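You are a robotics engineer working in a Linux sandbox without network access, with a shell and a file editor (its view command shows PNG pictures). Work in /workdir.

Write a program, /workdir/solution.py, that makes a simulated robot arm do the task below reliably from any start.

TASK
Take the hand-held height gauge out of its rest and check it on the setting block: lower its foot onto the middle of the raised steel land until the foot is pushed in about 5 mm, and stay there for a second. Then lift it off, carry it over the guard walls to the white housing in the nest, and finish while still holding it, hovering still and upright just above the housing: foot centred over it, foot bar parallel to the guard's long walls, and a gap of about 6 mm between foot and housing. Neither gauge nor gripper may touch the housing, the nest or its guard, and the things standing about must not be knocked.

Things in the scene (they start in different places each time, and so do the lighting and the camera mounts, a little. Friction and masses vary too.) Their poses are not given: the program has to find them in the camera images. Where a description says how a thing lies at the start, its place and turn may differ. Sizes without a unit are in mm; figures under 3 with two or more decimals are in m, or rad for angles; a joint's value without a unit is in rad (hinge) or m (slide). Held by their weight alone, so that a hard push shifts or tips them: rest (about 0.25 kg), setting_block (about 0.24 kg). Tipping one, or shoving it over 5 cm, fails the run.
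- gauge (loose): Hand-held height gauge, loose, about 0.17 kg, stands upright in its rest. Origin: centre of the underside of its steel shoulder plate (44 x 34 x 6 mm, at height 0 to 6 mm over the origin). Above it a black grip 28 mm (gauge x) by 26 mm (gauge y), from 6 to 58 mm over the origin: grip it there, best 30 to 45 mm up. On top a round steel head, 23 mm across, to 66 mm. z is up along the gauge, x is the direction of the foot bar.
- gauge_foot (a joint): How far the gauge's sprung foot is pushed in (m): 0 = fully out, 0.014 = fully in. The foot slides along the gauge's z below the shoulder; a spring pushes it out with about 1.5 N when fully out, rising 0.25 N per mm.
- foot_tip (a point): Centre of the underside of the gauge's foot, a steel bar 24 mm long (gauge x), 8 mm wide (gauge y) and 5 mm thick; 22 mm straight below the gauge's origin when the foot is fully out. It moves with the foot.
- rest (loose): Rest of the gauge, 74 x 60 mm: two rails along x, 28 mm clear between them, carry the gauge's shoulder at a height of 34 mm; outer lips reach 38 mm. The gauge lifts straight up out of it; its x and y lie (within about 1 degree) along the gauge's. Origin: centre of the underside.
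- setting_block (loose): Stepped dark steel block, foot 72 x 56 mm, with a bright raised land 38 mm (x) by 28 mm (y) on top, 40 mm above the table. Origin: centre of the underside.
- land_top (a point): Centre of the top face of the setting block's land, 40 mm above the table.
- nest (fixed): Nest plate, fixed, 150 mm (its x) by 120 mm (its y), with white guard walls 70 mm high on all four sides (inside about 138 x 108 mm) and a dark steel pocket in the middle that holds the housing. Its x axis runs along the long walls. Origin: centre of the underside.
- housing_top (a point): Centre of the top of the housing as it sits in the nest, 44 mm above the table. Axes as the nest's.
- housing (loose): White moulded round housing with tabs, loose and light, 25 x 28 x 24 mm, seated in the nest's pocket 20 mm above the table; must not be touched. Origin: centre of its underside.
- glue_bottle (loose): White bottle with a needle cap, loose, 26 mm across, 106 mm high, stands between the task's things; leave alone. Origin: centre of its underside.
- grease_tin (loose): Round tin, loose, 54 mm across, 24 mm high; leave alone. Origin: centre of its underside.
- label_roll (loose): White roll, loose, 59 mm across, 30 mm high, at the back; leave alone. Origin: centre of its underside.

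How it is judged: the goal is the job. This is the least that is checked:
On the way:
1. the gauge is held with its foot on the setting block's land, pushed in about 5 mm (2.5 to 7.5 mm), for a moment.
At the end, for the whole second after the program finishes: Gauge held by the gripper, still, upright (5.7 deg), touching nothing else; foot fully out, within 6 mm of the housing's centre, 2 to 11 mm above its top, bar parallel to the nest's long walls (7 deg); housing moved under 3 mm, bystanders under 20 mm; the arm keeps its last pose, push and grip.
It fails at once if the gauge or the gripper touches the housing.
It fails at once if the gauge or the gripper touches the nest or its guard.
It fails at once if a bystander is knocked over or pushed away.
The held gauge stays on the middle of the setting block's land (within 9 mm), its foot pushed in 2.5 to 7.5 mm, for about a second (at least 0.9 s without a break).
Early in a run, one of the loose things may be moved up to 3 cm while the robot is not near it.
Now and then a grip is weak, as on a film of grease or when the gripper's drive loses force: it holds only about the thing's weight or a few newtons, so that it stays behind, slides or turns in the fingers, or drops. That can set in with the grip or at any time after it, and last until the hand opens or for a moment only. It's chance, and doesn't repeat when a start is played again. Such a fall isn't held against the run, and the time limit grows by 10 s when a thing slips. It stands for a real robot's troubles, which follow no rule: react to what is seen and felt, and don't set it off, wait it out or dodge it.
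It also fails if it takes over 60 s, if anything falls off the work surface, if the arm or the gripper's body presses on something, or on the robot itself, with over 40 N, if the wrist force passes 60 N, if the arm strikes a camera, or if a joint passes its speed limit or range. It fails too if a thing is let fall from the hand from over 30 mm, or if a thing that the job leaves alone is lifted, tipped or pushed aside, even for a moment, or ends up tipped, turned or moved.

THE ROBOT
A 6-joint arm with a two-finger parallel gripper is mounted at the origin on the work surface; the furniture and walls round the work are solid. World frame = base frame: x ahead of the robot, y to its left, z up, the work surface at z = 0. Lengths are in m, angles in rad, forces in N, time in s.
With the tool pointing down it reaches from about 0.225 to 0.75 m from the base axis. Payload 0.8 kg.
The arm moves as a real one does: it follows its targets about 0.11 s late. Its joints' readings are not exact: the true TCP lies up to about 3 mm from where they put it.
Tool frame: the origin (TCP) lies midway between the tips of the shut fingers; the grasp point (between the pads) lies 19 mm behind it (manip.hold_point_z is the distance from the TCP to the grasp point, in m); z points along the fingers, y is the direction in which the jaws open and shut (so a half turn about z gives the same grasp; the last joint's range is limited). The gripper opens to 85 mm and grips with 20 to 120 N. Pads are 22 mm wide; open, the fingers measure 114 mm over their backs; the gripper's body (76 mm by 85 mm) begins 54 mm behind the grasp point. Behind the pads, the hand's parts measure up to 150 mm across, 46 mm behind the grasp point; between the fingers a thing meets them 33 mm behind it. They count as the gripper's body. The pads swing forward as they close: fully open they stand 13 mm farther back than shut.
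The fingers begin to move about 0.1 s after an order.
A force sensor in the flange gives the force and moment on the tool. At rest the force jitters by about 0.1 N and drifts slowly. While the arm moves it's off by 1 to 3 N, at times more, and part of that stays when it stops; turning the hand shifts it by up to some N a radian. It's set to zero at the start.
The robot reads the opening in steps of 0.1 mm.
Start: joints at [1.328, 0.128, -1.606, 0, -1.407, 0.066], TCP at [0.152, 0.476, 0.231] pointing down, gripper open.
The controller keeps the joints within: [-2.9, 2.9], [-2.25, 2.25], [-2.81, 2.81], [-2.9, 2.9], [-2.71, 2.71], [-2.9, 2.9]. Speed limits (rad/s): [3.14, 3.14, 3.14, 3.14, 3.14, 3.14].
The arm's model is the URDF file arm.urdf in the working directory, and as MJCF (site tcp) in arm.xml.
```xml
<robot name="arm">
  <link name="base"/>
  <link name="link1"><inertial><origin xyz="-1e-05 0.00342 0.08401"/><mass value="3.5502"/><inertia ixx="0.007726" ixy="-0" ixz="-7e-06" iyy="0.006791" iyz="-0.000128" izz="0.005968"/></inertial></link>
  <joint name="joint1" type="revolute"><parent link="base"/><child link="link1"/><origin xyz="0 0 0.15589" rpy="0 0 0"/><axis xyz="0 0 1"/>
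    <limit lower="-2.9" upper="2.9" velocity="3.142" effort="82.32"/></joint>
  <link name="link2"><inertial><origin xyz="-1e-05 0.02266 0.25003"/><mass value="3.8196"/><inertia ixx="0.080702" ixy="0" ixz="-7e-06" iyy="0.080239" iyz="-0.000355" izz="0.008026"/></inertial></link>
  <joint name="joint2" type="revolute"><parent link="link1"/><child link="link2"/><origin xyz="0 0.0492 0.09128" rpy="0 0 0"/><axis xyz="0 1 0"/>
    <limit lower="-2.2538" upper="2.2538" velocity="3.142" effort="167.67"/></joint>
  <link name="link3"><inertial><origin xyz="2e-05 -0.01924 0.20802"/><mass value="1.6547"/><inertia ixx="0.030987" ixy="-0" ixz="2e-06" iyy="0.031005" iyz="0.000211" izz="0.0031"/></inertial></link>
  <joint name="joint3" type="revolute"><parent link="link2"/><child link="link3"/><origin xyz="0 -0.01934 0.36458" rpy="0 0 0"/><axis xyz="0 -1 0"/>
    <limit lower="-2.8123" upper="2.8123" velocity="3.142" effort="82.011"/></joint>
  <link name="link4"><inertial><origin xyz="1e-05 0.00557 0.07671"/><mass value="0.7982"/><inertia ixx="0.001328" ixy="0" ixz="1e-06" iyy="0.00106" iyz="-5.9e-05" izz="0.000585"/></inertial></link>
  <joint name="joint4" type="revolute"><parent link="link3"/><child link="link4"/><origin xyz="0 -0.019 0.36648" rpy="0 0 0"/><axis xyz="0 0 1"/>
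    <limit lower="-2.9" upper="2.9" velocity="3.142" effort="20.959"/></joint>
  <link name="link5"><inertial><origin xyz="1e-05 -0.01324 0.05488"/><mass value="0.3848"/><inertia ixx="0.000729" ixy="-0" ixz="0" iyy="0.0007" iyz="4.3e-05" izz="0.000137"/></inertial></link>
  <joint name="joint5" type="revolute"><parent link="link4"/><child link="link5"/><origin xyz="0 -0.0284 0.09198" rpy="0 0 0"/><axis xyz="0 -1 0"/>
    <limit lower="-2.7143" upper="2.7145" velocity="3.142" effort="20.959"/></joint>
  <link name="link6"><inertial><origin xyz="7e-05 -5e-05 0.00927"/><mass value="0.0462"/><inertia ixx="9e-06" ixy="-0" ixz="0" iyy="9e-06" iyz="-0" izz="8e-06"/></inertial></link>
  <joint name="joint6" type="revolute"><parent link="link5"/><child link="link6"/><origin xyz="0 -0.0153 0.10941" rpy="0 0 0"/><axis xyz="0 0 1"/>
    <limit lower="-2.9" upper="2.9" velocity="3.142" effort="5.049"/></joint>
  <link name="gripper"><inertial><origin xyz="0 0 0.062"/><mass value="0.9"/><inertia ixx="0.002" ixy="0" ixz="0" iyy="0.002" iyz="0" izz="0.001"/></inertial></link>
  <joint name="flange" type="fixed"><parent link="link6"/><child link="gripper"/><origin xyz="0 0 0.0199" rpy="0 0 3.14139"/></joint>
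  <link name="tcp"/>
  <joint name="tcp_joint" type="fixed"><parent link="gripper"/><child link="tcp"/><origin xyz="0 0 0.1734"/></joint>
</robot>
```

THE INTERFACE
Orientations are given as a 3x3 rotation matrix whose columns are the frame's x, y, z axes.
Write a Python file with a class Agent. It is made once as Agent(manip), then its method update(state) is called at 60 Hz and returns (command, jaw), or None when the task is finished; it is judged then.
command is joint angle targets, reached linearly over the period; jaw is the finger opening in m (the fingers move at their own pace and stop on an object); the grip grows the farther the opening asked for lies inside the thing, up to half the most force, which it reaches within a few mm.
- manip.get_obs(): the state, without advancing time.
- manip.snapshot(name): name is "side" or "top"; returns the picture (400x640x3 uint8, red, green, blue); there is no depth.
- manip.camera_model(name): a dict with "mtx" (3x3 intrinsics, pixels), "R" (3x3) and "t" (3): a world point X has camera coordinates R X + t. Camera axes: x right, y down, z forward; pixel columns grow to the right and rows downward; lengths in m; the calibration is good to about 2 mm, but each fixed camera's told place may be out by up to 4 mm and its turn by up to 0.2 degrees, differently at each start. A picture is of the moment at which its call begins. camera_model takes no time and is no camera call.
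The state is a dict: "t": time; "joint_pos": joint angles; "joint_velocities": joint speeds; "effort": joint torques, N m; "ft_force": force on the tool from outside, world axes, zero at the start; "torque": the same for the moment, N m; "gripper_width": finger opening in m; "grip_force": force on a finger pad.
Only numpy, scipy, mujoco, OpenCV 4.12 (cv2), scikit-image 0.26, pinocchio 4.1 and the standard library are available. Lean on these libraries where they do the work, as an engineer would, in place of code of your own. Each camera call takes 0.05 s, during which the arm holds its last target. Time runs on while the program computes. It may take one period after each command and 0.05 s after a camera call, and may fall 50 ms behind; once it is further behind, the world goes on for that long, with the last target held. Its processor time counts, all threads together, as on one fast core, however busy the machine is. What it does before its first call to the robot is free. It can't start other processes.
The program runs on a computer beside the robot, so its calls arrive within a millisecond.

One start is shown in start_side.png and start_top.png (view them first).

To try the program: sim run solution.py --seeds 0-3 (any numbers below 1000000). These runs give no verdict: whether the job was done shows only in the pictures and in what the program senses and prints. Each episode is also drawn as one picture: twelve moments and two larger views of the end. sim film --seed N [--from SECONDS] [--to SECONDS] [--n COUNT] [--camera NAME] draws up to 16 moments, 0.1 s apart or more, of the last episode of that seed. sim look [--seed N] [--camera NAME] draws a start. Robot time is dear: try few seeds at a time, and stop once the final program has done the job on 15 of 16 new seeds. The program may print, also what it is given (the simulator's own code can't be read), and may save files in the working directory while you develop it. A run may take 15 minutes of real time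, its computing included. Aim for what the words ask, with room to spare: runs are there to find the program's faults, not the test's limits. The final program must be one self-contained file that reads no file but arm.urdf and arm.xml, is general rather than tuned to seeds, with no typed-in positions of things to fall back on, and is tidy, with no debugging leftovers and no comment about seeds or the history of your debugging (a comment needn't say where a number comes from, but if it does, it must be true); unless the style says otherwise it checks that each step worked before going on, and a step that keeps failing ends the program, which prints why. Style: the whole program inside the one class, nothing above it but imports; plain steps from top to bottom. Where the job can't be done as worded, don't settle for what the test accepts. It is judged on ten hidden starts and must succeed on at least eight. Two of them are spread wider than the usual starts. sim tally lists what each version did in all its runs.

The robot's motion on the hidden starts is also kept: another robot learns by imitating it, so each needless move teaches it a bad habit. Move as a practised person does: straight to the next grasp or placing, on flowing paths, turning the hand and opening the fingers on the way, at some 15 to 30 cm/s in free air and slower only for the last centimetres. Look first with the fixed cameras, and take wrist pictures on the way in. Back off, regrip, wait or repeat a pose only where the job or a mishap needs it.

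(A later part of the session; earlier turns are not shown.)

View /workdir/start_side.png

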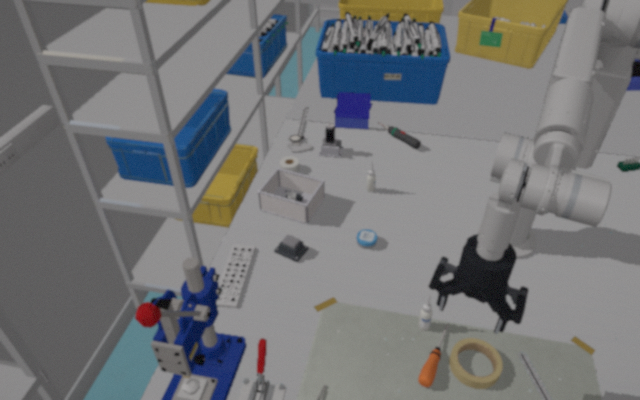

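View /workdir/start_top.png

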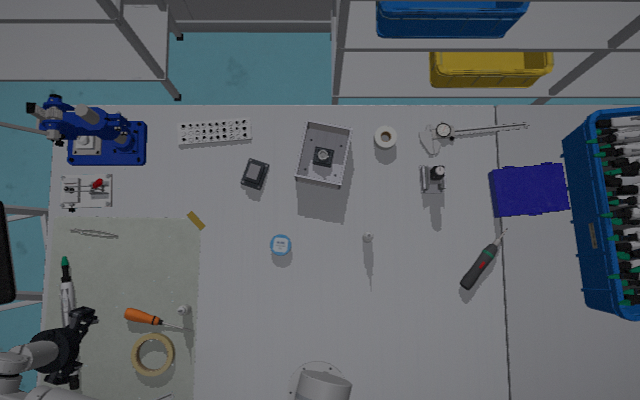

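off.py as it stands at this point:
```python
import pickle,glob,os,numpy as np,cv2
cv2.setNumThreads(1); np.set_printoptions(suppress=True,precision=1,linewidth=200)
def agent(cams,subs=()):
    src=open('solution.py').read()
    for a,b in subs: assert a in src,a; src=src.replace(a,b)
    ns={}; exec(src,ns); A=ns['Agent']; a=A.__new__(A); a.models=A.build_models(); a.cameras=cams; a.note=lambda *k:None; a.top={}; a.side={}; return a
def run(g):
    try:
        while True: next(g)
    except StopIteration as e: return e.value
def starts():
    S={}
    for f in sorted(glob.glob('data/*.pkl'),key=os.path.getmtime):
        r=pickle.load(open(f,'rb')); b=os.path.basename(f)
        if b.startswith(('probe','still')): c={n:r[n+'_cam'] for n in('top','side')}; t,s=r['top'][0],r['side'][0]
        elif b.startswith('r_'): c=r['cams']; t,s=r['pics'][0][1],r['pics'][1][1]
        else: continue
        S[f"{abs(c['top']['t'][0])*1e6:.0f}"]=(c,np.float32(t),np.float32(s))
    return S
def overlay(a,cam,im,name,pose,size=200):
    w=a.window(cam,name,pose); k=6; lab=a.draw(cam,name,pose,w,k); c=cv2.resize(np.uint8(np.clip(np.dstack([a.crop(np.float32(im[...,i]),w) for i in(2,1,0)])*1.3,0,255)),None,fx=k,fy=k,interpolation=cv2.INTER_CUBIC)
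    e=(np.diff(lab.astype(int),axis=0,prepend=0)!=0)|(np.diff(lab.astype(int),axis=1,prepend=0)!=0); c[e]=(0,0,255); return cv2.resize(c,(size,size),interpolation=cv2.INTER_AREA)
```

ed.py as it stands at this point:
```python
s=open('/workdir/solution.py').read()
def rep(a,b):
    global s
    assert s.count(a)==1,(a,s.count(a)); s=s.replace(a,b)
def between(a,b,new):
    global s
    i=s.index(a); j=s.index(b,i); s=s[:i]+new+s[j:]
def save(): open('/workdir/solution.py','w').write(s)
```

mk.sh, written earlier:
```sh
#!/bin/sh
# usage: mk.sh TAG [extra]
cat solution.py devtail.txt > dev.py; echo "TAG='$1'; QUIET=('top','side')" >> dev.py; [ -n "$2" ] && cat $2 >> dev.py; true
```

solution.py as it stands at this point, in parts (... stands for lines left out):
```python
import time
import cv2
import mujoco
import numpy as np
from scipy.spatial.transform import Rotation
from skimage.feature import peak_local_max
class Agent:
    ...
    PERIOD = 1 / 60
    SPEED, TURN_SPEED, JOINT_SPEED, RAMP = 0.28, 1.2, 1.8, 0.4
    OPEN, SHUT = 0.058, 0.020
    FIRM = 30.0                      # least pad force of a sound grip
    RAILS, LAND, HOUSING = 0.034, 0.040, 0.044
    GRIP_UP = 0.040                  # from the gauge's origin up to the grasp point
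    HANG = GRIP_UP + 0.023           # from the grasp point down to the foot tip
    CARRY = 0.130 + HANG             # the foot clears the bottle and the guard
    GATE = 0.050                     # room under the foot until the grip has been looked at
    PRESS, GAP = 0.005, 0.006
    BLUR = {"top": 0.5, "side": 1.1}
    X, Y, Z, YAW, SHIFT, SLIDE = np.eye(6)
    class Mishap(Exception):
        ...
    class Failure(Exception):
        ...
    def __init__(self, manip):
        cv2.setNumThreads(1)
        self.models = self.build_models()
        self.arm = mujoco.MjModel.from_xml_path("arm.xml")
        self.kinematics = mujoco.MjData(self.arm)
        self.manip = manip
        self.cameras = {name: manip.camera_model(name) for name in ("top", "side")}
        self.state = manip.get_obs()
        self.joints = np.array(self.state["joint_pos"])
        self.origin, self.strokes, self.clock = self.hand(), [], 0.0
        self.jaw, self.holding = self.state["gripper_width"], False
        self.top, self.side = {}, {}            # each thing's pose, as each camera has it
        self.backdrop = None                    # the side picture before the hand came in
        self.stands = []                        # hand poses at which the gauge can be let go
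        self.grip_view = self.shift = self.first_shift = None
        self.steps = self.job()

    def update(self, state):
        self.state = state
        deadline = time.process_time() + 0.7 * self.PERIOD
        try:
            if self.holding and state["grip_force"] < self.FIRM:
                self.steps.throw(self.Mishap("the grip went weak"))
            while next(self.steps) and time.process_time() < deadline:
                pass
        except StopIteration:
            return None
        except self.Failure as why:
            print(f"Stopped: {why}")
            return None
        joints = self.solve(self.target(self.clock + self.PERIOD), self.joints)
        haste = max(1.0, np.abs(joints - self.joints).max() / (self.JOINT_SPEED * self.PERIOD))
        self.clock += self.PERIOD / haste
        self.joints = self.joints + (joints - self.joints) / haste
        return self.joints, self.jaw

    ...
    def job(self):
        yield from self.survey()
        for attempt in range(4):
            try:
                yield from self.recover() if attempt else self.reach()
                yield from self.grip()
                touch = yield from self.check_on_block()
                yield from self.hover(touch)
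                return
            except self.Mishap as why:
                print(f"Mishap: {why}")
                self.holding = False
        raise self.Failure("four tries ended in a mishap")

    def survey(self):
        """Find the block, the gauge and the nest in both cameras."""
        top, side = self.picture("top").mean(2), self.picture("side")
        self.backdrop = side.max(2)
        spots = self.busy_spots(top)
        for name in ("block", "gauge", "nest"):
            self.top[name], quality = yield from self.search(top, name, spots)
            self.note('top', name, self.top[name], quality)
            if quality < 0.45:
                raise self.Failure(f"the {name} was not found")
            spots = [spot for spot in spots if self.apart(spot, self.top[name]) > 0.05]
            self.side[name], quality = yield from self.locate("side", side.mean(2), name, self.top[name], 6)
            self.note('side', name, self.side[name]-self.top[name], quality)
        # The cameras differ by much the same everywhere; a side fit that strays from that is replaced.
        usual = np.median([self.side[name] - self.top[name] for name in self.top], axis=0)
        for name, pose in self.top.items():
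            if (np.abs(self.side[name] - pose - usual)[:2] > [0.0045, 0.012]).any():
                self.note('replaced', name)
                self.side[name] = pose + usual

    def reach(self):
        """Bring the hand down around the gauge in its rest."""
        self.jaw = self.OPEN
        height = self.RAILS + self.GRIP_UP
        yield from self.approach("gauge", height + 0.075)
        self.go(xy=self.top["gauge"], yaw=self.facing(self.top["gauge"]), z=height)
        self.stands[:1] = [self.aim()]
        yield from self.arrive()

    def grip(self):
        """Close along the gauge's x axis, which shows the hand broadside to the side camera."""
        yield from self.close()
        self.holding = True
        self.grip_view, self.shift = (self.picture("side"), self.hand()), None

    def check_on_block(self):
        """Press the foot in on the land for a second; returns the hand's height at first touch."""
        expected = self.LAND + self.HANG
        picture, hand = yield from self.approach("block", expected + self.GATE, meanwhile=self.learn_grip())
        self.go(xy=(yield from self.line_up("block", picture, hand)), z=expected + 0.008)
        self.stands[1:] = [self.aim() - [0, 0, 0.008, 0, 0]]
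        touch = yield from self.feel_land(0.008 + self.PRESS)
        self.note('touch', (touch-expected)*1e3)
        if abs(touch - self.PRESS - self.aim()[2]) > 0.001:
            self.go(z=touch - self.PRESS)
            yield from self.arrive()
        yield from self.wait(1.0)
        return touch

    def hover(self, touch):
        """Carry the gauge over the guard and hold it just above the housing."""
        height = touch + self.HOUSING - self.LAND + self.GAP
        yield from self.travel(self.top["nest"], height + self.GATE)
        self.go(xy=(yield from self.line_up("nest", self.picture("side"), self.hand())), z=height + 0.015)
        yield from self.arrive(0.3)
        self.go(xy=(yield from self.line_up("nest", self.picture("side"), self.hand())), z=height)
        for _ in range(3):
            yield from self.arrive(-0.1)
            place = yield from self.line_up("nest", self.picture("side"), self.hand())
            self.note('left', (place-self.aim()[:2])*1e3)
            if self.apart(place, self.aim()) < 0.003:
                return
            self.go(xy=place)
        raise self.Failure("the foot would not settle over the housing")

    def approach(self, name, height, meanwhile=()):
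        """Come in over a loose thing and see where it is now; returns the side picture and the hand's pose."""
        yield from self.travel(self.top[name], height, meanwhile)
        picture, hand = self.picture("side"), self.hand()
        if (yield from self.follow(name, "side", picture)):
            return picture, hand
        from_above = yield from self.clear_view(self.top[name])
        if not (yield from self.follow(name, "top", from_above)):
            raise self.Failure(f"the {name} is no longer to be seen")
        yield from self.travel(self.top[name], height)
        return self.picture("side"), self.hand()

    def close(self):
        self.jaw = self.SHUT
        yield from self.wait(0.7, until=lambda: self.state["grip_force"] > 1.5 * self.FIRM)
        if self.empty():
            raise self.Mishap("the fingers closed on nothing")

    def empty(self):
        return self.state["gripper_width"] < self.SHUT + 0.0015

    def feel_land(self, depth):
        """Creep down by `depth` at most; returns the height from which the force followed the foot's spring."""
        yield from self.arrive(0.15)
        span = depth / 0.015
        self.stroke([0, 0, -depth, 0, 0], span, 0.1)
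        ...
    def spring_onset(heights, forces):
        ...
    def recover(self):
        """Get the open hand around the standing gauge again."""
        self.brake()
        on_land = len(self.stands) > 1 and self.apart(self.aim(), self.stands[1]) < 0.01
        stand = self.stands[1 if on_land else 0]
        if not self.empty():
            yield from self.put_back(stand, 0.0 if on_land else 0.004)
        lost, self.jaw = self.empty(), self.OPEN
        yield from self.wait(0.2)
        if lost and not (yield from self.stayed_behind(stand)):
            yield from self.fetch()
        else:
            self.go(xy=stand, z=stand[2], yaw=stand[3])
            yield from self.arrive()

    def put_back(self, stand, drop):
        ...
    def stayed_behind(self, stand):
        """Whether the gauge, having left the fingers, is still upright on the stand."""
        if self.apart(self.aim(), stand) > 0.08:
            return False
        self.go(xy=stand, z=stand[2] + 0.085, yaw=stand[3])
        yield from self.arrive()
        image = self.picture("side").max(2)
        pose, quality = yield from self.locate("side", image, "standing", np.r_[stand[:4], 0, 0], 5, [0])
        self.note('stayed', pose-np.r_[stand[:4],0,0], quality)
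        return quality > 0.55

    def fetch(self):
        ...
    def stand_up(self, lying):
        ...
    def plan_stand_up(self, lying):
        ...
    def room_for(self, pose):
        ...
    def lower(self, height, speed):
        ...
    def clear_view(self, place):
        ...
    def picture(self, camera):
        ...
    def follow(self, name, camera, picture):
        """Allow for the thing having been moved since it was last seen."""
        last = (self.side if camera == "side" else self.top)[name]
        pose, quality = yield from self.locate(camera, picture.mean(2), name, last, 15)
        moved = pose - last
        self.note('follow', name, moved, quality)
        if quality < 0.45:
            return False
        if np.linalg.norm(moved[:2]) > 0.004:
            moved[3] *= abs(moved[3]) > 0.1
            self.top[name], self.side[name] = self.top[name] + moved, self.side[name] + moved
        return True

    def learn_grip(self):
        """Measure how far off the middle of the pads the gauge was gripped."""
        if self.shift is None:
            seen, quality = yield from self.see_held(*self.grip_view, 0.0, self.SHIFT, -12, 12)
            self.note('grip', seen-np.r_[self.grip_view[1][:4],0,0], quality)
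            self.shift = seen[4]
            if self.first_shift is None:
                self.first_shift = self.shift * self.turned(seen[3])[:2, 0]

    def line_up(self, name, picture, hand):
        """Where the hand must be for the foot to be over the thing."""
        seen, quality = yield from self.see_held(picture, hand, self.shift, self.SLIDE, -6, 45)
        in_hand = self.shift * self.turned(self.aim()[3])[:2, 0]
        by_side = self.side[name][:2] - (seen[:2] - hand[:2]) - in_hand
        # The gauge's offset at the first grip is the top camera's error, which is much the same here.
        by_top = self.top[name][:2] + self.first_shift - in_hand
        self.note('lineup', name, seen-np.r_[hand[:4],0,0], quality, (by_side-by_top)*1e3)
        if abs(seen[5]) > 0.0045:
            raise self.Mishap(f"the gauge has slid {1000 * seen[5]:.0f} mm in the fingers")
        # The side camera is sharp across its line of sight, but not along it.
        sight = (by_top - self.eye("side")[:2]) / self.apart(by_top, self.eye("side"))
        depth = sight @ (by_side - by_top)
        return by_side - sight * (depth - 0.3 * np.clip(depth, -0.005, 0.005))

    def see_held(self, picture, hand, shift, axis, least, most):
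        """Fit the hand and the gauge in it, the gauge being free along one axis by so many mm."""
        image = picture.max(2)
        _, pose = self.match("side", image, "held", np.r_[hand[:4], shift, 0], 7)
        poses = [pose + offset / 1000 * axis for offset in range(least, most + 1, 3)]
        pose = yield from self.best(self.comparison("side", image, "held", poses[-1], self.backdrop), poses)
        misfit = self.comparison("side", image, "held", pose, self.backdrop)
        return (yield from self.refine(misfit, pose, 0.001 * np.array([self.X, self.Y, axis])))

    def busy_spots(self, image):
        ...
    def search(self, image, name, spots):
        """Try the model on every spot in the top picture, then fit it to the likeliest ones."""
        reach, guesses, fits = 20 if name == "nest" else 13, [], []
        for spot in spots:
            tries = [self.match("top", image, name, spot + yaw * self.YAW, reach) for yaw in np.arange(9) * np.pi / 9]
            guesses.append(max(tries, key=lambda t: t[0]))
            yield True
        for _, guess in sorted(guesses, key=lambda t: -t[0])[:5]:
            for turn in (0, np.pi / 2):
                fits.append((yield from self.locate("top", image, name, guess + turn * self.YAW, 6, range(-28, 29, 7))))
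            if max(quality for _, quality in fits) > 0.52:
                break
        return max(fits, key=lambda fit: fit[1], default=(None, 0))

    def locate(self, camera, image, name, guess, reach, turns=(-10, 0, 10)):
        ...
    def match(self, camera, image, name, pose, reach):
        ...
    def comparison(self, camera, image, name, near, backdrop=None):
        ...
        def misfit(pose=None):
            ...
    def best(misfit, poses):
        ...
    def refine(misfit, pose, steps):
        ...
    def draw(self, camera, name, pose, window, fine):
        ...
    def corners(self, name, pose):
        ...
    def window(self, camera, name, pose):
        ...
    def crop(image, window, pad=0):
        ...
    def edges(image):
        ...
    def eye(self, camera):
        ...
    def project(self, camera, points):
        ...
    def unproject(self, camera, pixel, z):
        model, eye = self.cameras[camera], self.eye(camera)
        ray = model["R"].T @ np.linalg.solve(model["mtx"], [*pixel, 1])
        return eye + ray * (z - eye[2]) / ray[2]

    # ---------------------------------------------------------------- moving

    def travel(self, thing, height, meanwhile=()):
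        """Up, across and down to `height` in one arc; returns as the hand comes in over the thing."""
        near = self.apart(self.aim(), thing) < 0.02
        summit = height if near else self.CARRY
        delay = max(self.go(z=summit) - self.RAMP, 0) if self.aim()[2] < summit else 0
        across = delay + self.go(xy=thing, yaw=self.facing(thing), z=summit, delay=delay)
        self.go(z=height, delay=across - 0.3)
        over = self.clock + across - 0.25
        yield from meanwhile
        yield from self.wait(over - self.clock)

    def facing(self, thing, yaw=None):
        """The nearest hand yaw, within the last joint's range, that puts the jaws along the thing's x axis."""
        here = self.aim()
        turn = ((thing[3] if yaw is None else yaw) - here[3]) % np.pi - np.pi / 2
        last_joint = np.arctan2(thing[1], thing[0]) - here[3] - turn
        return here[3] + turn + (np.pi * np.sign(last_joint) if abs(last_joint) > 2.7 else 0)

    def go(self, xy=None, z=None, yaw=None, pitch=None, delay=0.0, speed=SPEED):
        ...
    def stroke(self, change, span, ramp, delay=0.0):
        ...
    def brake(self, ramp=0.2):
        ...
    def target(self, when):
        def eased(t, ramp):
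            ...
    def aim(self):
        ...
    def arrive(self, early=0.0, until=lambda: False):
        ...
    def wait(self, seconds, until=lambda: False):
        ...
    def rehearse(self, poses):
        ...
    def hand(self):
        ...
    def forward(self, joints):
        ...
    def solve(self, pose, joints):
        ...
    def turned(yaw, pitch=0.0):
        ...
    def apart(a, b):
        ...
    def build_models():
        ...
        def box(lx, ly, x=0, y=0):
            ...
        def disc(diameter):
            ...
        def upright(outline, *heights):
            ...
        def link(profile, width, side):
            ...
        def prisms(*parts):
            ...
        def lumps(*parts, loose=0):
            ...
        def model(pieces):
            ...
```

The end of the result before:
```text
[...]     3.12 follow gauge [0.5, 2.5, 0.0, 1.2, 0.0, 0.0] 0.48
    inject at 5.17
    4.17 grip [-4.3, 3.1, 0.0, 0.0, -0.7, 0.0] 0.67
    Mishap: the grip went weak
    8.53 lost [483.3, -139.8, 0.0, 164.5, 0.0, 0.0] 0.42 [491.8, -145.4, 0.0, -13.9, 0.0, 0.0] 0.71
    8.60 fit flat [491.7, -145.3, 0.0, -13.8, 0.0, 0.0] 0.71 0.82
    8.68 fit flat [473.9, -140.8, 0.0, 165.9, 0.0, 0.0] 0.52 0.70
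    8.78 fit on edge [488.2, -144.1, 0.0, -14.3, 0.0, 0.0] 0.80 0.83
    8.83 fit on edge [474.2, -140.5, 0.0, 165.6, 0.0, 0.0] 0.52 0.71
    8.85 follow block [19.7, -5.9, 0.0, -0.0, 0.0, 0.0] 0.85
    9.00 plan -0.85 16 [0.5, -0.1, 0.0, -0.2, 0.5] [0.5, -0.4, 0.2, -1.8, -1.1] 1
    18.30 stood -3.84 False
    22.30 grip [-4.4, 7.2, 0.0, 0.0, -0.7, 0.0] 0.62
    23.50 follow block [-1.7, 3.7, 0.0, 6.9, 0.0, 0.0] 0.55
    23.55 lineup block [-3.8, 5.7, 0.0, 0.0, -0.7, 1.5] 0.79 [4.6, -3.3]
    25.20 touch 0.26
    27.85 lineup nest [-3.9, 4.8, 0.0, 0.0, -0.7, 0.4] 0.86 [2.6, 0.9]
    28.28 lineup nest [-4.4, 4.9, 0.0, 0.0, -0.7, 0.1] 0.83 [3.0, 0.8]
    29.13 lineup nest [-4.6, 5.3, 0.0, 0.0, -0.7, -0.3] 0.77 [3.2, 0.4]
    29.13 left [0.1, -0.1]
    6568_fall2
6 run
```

```bash
cd /workdir; python3 - <<'E'
from off import *
T=[]
for n in ('4709','9362','2395','5503'):
    r=pickle.load(open(f'data/r_{n}_fall2.pkl','rb')); a=agent(r['cams']); im=[p for p in r['pics'] if p[0]=='top'][1][1]
    T.append(cv2.resize(cv2.convertScaleAbs(im[70:320,130:500,::-1],alpha=1.3),None,fx=2.4,fy=2.4,interpolation=cv2.INTER_CUBIC))
cv2.imwrite('m0.png',np.vstack([np.hstack(T[:2]),np.hstack(T[2:])]))
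E
sim film --seed 35 --from 10 --to 29.5 --n 16
```

View /workdir/m0.png

View /workdir/pics/part_5_35.png

```text
picture: /workdir/pics/part_5_35.png
```

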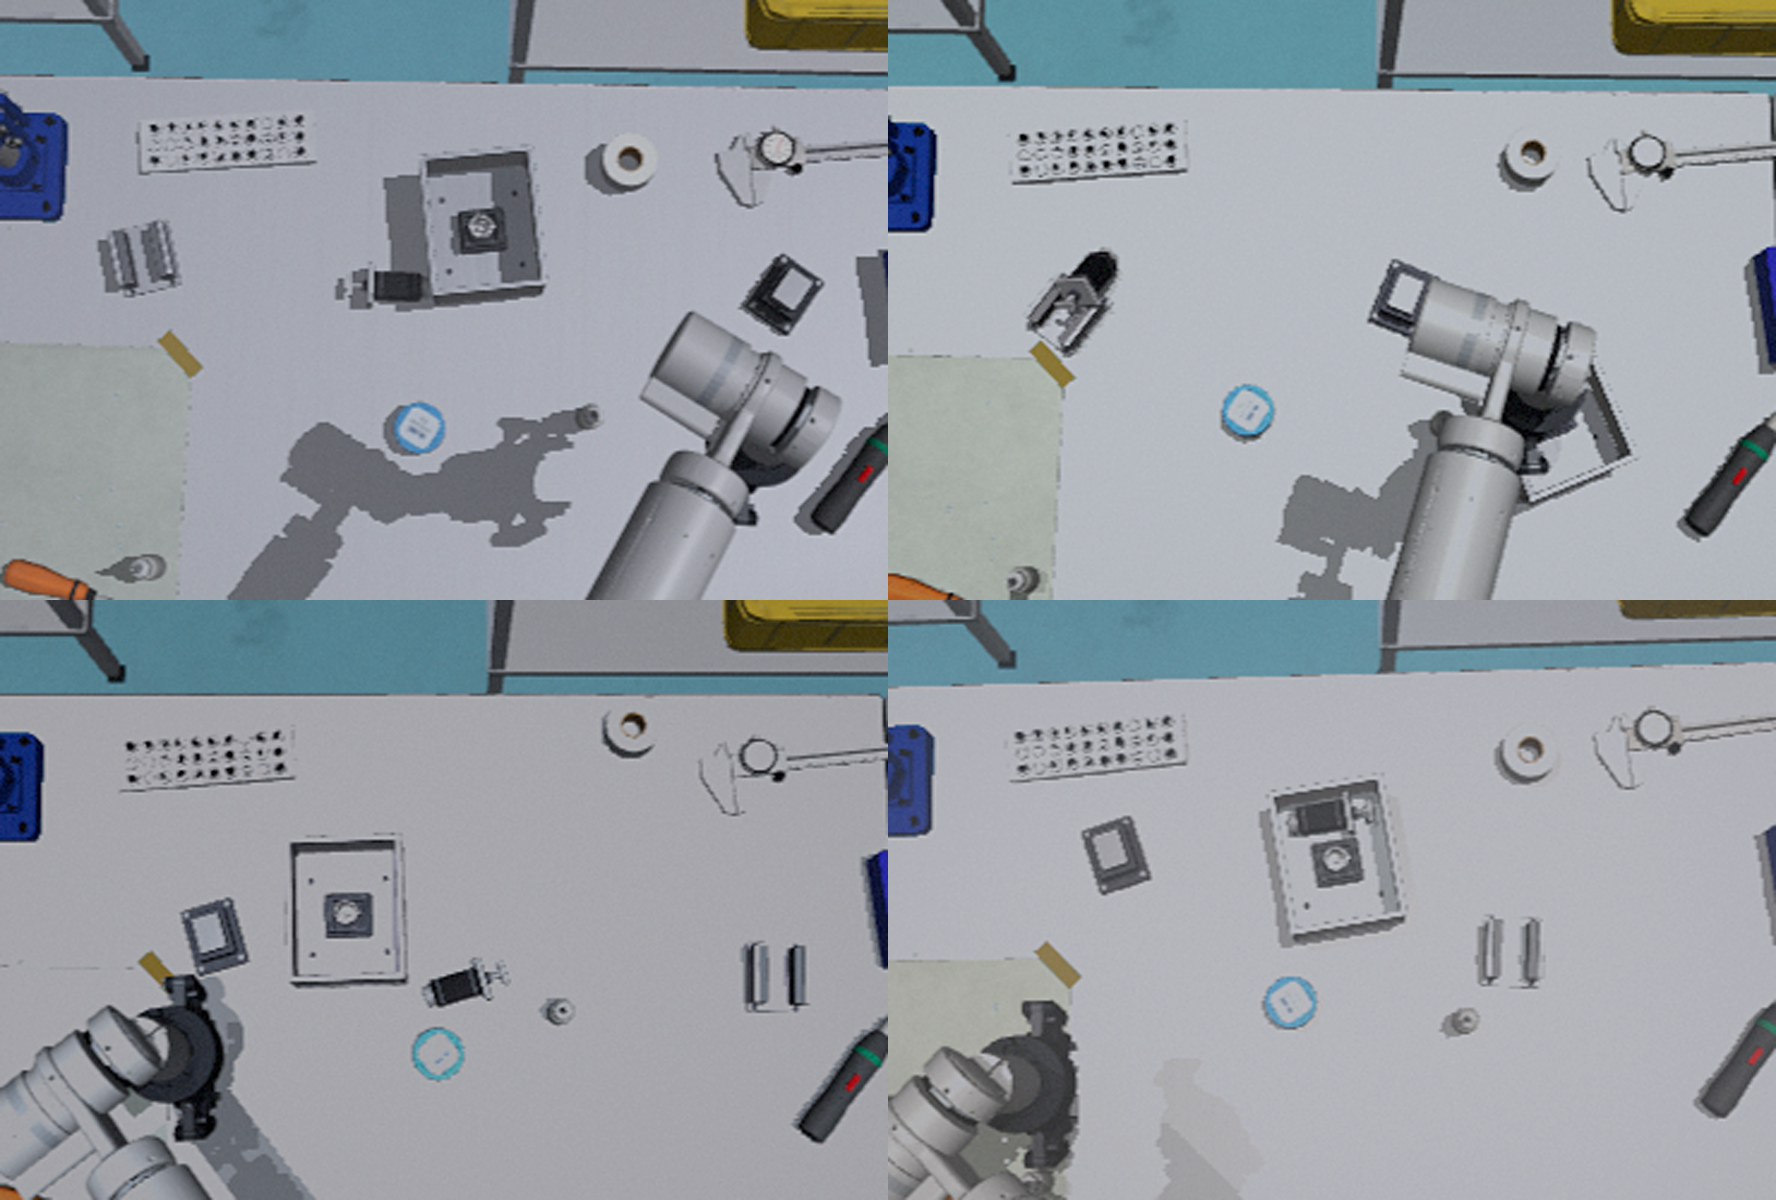

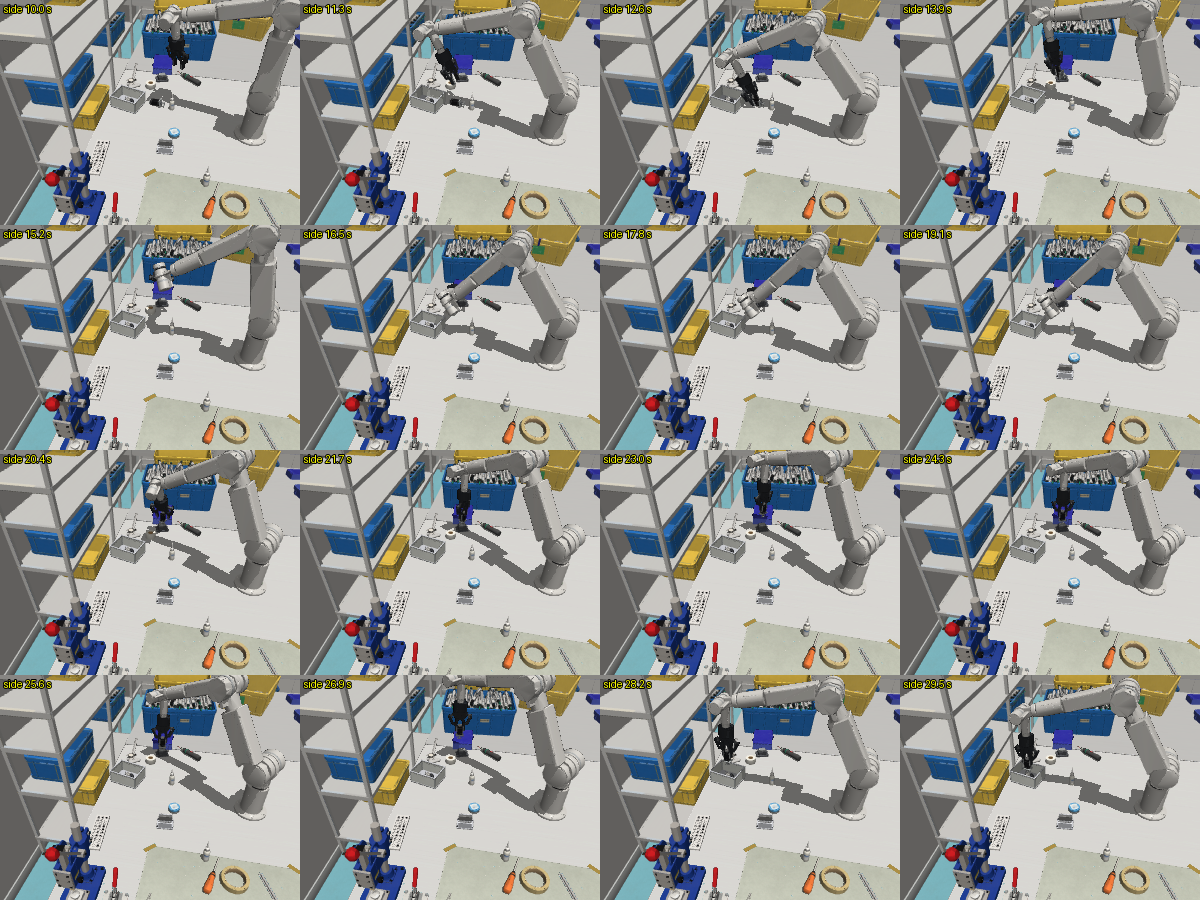

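```bash
cd /workdir; python3 - <<'E'
from ed import *
rep("deadline = time.process_time() + 0.7 * self.PERIOD","deadline = time.process_time() + (0.7 * self.PERIOD if self.strokes else 0.2)")
rep('''            guesses.append(max(tries, key=lambda t: t[0]))
''','''            guesses.append(max(tries, key=lambda t: t[0]))
            if guesses[-1][0] > 0.65:
                break
''')
rep('''        self.grip_view = self.shift = self.first_shift = None
''','''        self.grip_view = self.shift = None      # the present grip: its picture, and the gauge's offset
        self.first_grip = None                  # the pads' direction and that offset, at the first grip
''')
rep('''                touch = yield from self.check_on_block()
                yield from self.hover(touch)
''','''                touch, slide = yield from self.check_on_block()
                yield from self.hover(touch, slide)
''')
rep('''self.approach("gauge", height + 0.075)''','''self.approach("gauge", "gauge", height + 0.075)''')
rep('''yaw=self.facing(self.top["gauge"]), z=height)
        self.stands[:1] = [self.aim()]
        yield from self.arrive()
''','''z=height, yaw=self.facing(self.top["gauge"], self.top["gauge"][3]))
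        self.stands[:1] = [self.aim()]
        yield from self.arrive()
''')
between("    def check_on_block","    def close",'''    def check_on_block(self):
        """Press the foot in on the land for a second; returns the hand's height at first touch and the slide seen."""
        expected = self.LAND + self.HANG
        picture, hand = yield from self.approach("block", "nest", expected + self.GATE, meanwhile=self.learn_grip())
        place, slide = yield from self.line_up("block", picture, hand, 0.007)
        self.go(xy=place, z=expected + 0.008)
        self.stands[1:] = [self.aim() - [0, 0, 0.008, 0, 0]]
        touch = yield from self.feel_land(0.008 + self.PRESS)
        self.note('touch', (touch-expected)*1e3)
        if touch > expected + 0.0035:
            raise self.Mishap("the gauge hangs lower than it was gripped")
        if abs(touch - self.PRESS - self.aim()[2]) > 0.001:
            self.go(z=touch - self.PRESS)
            yield from self.arrive()
        yield from self.wait(1.0)
        return touch, slide

    def hover(self, touch, slide):
        """Carry the gauge over the guard and hold it just above the housing."""
        def look():
            return self.line_up("nest", self.picture("side"), self.hand(), 0.004 + slide / 2)

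        height = touch + self.HOUSING - self.LAND + self.GAP
        yield from self.travel(self.top["nest"], self.top["nest"][3], height + self.GATE)
        place, _ = yield from look()
        self.go(xy=place, z=height + 0.015)
        yield from self.arrive(0.3)
        place, _ = yield from look()
        self.go(xy=place, z=height)
        for _ in range(3):
            yield from self.arrive(-0.1)
            place, _ = yield from look()
            self.note('left', (place-self.aim()[:2])*1e3)
            if self.apart(place, self.aim()) < 0.003:
                return
            self.go(xy=place)
        raise self.Failure("the foot would not settle over the housing")

    def approach(self, name, turned_like, height, meanwhile=()):
        """Come in over a loose thing and see where it is now; returns the side picture and the hand's pose."""
        yield from self.travel(self.top[name], self.top[turned_like][3], height, meanwhile)
        picture, hand = self.picture("side"), self.hand()
        if (yield from self.follow(name, "side", picture)):
            return picture, hand
        from_above = yield from self.clear_view(self.top[name])
        if not (yield from self.follow(name, "top", from_above)):
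            raise self.Failure(f"the {name} is no longer to be seen")
        yield from self.travel(self.top[name], self.top[turned_like][3], height)
        return self.picture("side"), self.hand()

''')
rep("def travel(self, thing, height, meanwhile=()):","def travel(self, thing, yaw, height, meanwhile=()):")
rep("yaw=self.facing(thing), z=summit","yaw=self.facing(thing, yaw), z=summit")
between("    def facing","    def go(",'''    def facing(self, place, yaw):
        """The nearest hand yaw that puts the jaws along `yaw` and, at that place, is in the last joint's range."""
        here = self.aim()[3]
        nearest = here + (yaw - here) % np.pi - np.pi / 2
        last_joint = np.arctan2(place[1], place[0]) + 0.07 - nearest
        return nearest + (np.pi * np.sign(last_joint) if abs(last_joint) > 2.8 else 0)

''')
rep('''        if quality < 0.45:
            return False
        if np.linalg.norm(moved[:2]) > 0.004:
            moved[3] *= abs(moved[3]) > 0.1
            self.top[name], self.side[name] = self.top[name] + moved, self.side[name] + moved
        return True
''','''        if self.apart(pose, last) < 0.004 and abs(moved[3]) < 0.2:
            return quality > 0.3
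        if quality > 0.45:
            moved[3] *= abs(moved[3]) > 0.1
            self.top[name], self.side[name] = self.top[name] + moved, self.side[name] + moved
        return quality > 0.45
''')
rep('''            if self.first_shift is None:
                self.first_shift = self.shift * self.turned(seen[3])[:2, 0]
''','''            self.first_grip = self.first_grip or (self.turned(seen[3])[:2, 0], self.shift)
''')
between("    def line_up","    def see_held",'''    def line_up(self, name, picture, hand, most_slide):
        """Where the hand must be for the foot to be over the thing, and how far the gauge seems to have slid."""
        seen, quality = yield from self.see_held(picture, hand, self.shift, self.SLIDE, -6, 45)
        if quality < 0.4:
            raise self.Mishap("the gauge cannot be seen in the hand")
        if seen[5] > most_slide:
            raise self.Mishap(f"the gauge has slid {1000 * seen[5]:.0f} mm in the fingers")
        # The gauge's offset at the first grip was the top camera's error along the pads.
        along, first_shift = self.first_grip
        by_top = self.top[name][:2] + first_shift * along
        differ = self.side[name][:2] - (seen - np.r_[hand, 0])[:2] - by_top
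        # The side camera is sharp across its line of sight, but not along it. Rows are weighted by 1 / error.
        sight = (by_top - self.eye("side")[:2]) / self.apart(by_top, self.eye("side"))
        rows = np.array([[-sight[1], sight[0]], sight, along, [-along[1], along[0]]])
        wanted = np.array([rows[0] @ differ, np.clip(sight @ differ, -0.006, 0.006), 0, 0])
        errors = np.array([1.0, 3.0, 1.8, 5.0])
        change = np.linalg.lstsq(rows / errors[:, None], wanted / errors, rcond=None)[0]
        self.note('lineup', name, seen-np.r_[hand[:4],0,0], quality, differ*1e3, change*1e3)
        return by_top + change - self.shift * self.turned(self.aim()[3])[:2, 0], seen[5]

''')
rep('''            self.go(xy=stand, z=stand[2], yaw=stand[3])
            yield from self.arrive()
''','''            self.go(xy=stand, yaw=stand[3])
            if not (yield from self.lower(stand[2], 0.08)):
                yield from self.fetch()
''')
rep("return quality > 0.55","return quality > 0.55")
save()
E
cat > inj2.txt <<'E'
CASES={}
_upd=Agent.update
def update(self,state):
    r=_upd(self,state)
    if self.holding and not hasattr(self,'t0'):
        when,self.dur=WHEN[int(abs(self.cameras['top']['t'][0])*1e6)%len(WHEN)]; self.t0=state['t']+when; print('inject at',round(self.t0,2),self.dur)
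    if r is not None and hasattr(self,'t0') and self.t0<state['t']<self.t0+self.dur: return r[0],.0295
    return r
Agent.update=update
E
./mk.sh slide inj2.txt; echo "WHEN=[(1.3,.05),(3.6,.05),(5.2,.04)]" >> dev.py;  sim run dev.py --seeds 36-39 | grep -v -e drawn -e printed -e lineup;  ./mk.sh stay inj2.txt; echo "WHEN=[(.2,.5)];Agent.FIRM=30" >> dev.py;  sim run dev.py --seeds 40-41 | grep -v -e drawn -e printed -e lineup
```

```text
seed 36: ran (17.56 s, 0.42 s of it while the program computed)
  peaks (forces smoothed over 0.04 s; joint_speed as a share of its limit): {'wrist_N': 3.87, 'joint_speed': 0.27}
    3.21 follow gauge [-0.2, 0.6, 0.0, 2.2, 0.0, 0.0] 0.83
    inject at 7.76 0.05
    4.28 grip [-2.3, -3.1, 0.0, 0.0, 0.6, 0.0] 0.80
    5.72 follow block [0.5, -21.3, 0.0, -0.1, 0.0, 0.0] 0.83
    7.46 touch -0.06
    Mishap: the grip went weak
    9.57 grip [-2.6, -3.1, 0.0, 0.0, 2.6, 0.0] 0.84
    10.12 follow block [-1.0, 5.3, 0.0, 0.8, 0.0, 0.0] 0.81
    11.79 touch 0.01
    16.26 left [0.1, 0.1]
    13448_slide
seed 37: ran (17.92 s, 0.4 s of it while the program computed)
  peaks (forces smoothed over 0.04 s; joint_speed as a share of its limit): {'wrist_N': 3.34, 'joint_speed': 0.26}
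    3.92 follow gauge [-1.5, 5.3, 0.0, 1.7, 0.0, 0.0] 0.67
    inject at 8.47 0.05
    5.00 grip [4.1, -4.2, 0.0, 0.0, -9.8, 0.0] 0.84
    6.50 follow block [-20.5, -13.3, 0.0, 0.5, 0.0, 0.0] 0.77
    8.22 touch -0.08
    Mishap: the grip went weak
    10.23 grip [4.1, -3.3, 0.0, 0.0, -7.2, 0.0] 0.81
    10.82 follow block [-0.4, 1.0, 0.0, -0.9, 0.0, 0.0] 0.70
    12.50 touch 0.26
    16.62 left [-0.1, 0.0]
    1690_slide
seed 38: ran (17.15 s, 0.32 s of it while the program computed)
  peaks (forces smoothed over 0.04 s; joint_speed as a share of its limit): {'wrist_N': 3.37, 'joint_speed': 0.34}
    3.42 follow gauge [-1.1, 2.5, 0.0, -4.6, 0.0, 0.0] 0.72
    inject at 7.97 0.05
    4.47 grip [-4.9, -0.7, 0.0, 0.0, -6.6, 0.0] 0.82
    6.62 follow block [26.4, -10.8, 0.0, -0.2, 0.0, 0.0] 0.79
    Mishap: the grip went weak
    9.75 grip [-2.5, -2.0, 0.0, 0.0, -3.9, 0.0] 0.67
    10.30 follow block [-0.1, -2.1, 0.0, -1.2, 0.0, 0.0] 0.74
    12.00 touch 0.00
    15.85 left [0.1, -0.2]
    8210_slide
seed 39: ran (19.25 s, 0.45 s of it while the program computed)
  peaks (forces smoothed over 0.04 s; joint_speed as a share of its limit): {'wrist_N': 4.96, 'joint_speed': 0.28}
    2.97 follow gauge [-0.3, -0.0, 0.0, 0.6, 0.0, 0.0] 0.77
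    inject at 5.22 0.05
    4.03 grip [1.5, -0.6, 0.0, 0.0, -1.6, 0.0] 0.78
    Mishap: the grip went weak
    6.52 putback 7.72 213.32
    7.60 putback 8.89 101.09
    9.93 grip [1.6, -0.6, 0.0, 0.0, -1.5, 0.0] 0.78
    11.87 follow block [1.1, -28.6, 0.0, 1.3, 0.0, 0.0] 0.91
    13.53 touch -0.87
    17.95 left [-0.0, 0.2]
    16198_slide
4 run
seed 40: ran (16.75 s, 0.28 s of it while the program computed)
  peaks (forces smoothed over 0.04 s; joint_speed as a share of its limit): {'wrist_N': 5.35, 'joint_speed': 0.23}
    2.70 follow gauge [-0.1, 0.0, 0.0, -0.2, 0.0, 0.0] 0.75
    inject at 3.85 0.5
    3.78 grip [-1.3, -2.4, 0.0, 0.0, 5.4, 0.0] 0.65
    Mishap: the grip went weak
    4.53 putback 48.15 122.32
    5.43 stayed [1.7, 2.2, 0.0, 3.0, 0.0, 0.0] 0.59
    7.33 grip [-1.2, -2.1, 0.0, 0.0, 3.0, 0.0] 0.64
    9.18 follow block [1.5, 21.8, 0.0, -0.7, 0.0, 0.0] 0.75
    10.87 touch -0.73
    15.45 left [-0.0, -0.6]
    250_stay
seed 41: ran (16.77 s, 0.37 s of it while the program computed)
  peaks (forces smoothed over 0.04 s; joint_speed as a share of its limit): {'wrist_N': 5.07, 'joint_speed': 0.29}
    2.10 follow gauge [0.1, 0.5, 0.0, -1.1, 0.0, 0.0] 0.68
    inject at 3.25 0.5
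    3.18 grip [-2.3, -7.8, 0.0, 0.0, 2.4, 0.0] 0.68
    Mishap: the grip went weak
    3.95 putback 45.33 122.34
    4.87 stayed [-3.4, -8.7, 0.0, -3.4, 0.0, 0.0] 0.59
    6.78 grip [-2.3, -7.6, 0.0, 0.0, 0.2, 0.0] 0.67
    9.88 follow block [14.2, -2.6, 0.0, 0.2, 0.0, 0.0] 0.60
    11.55 touch -0.59
    15.47 left [0.1, -0.3]
    4075_stay
2 run
```

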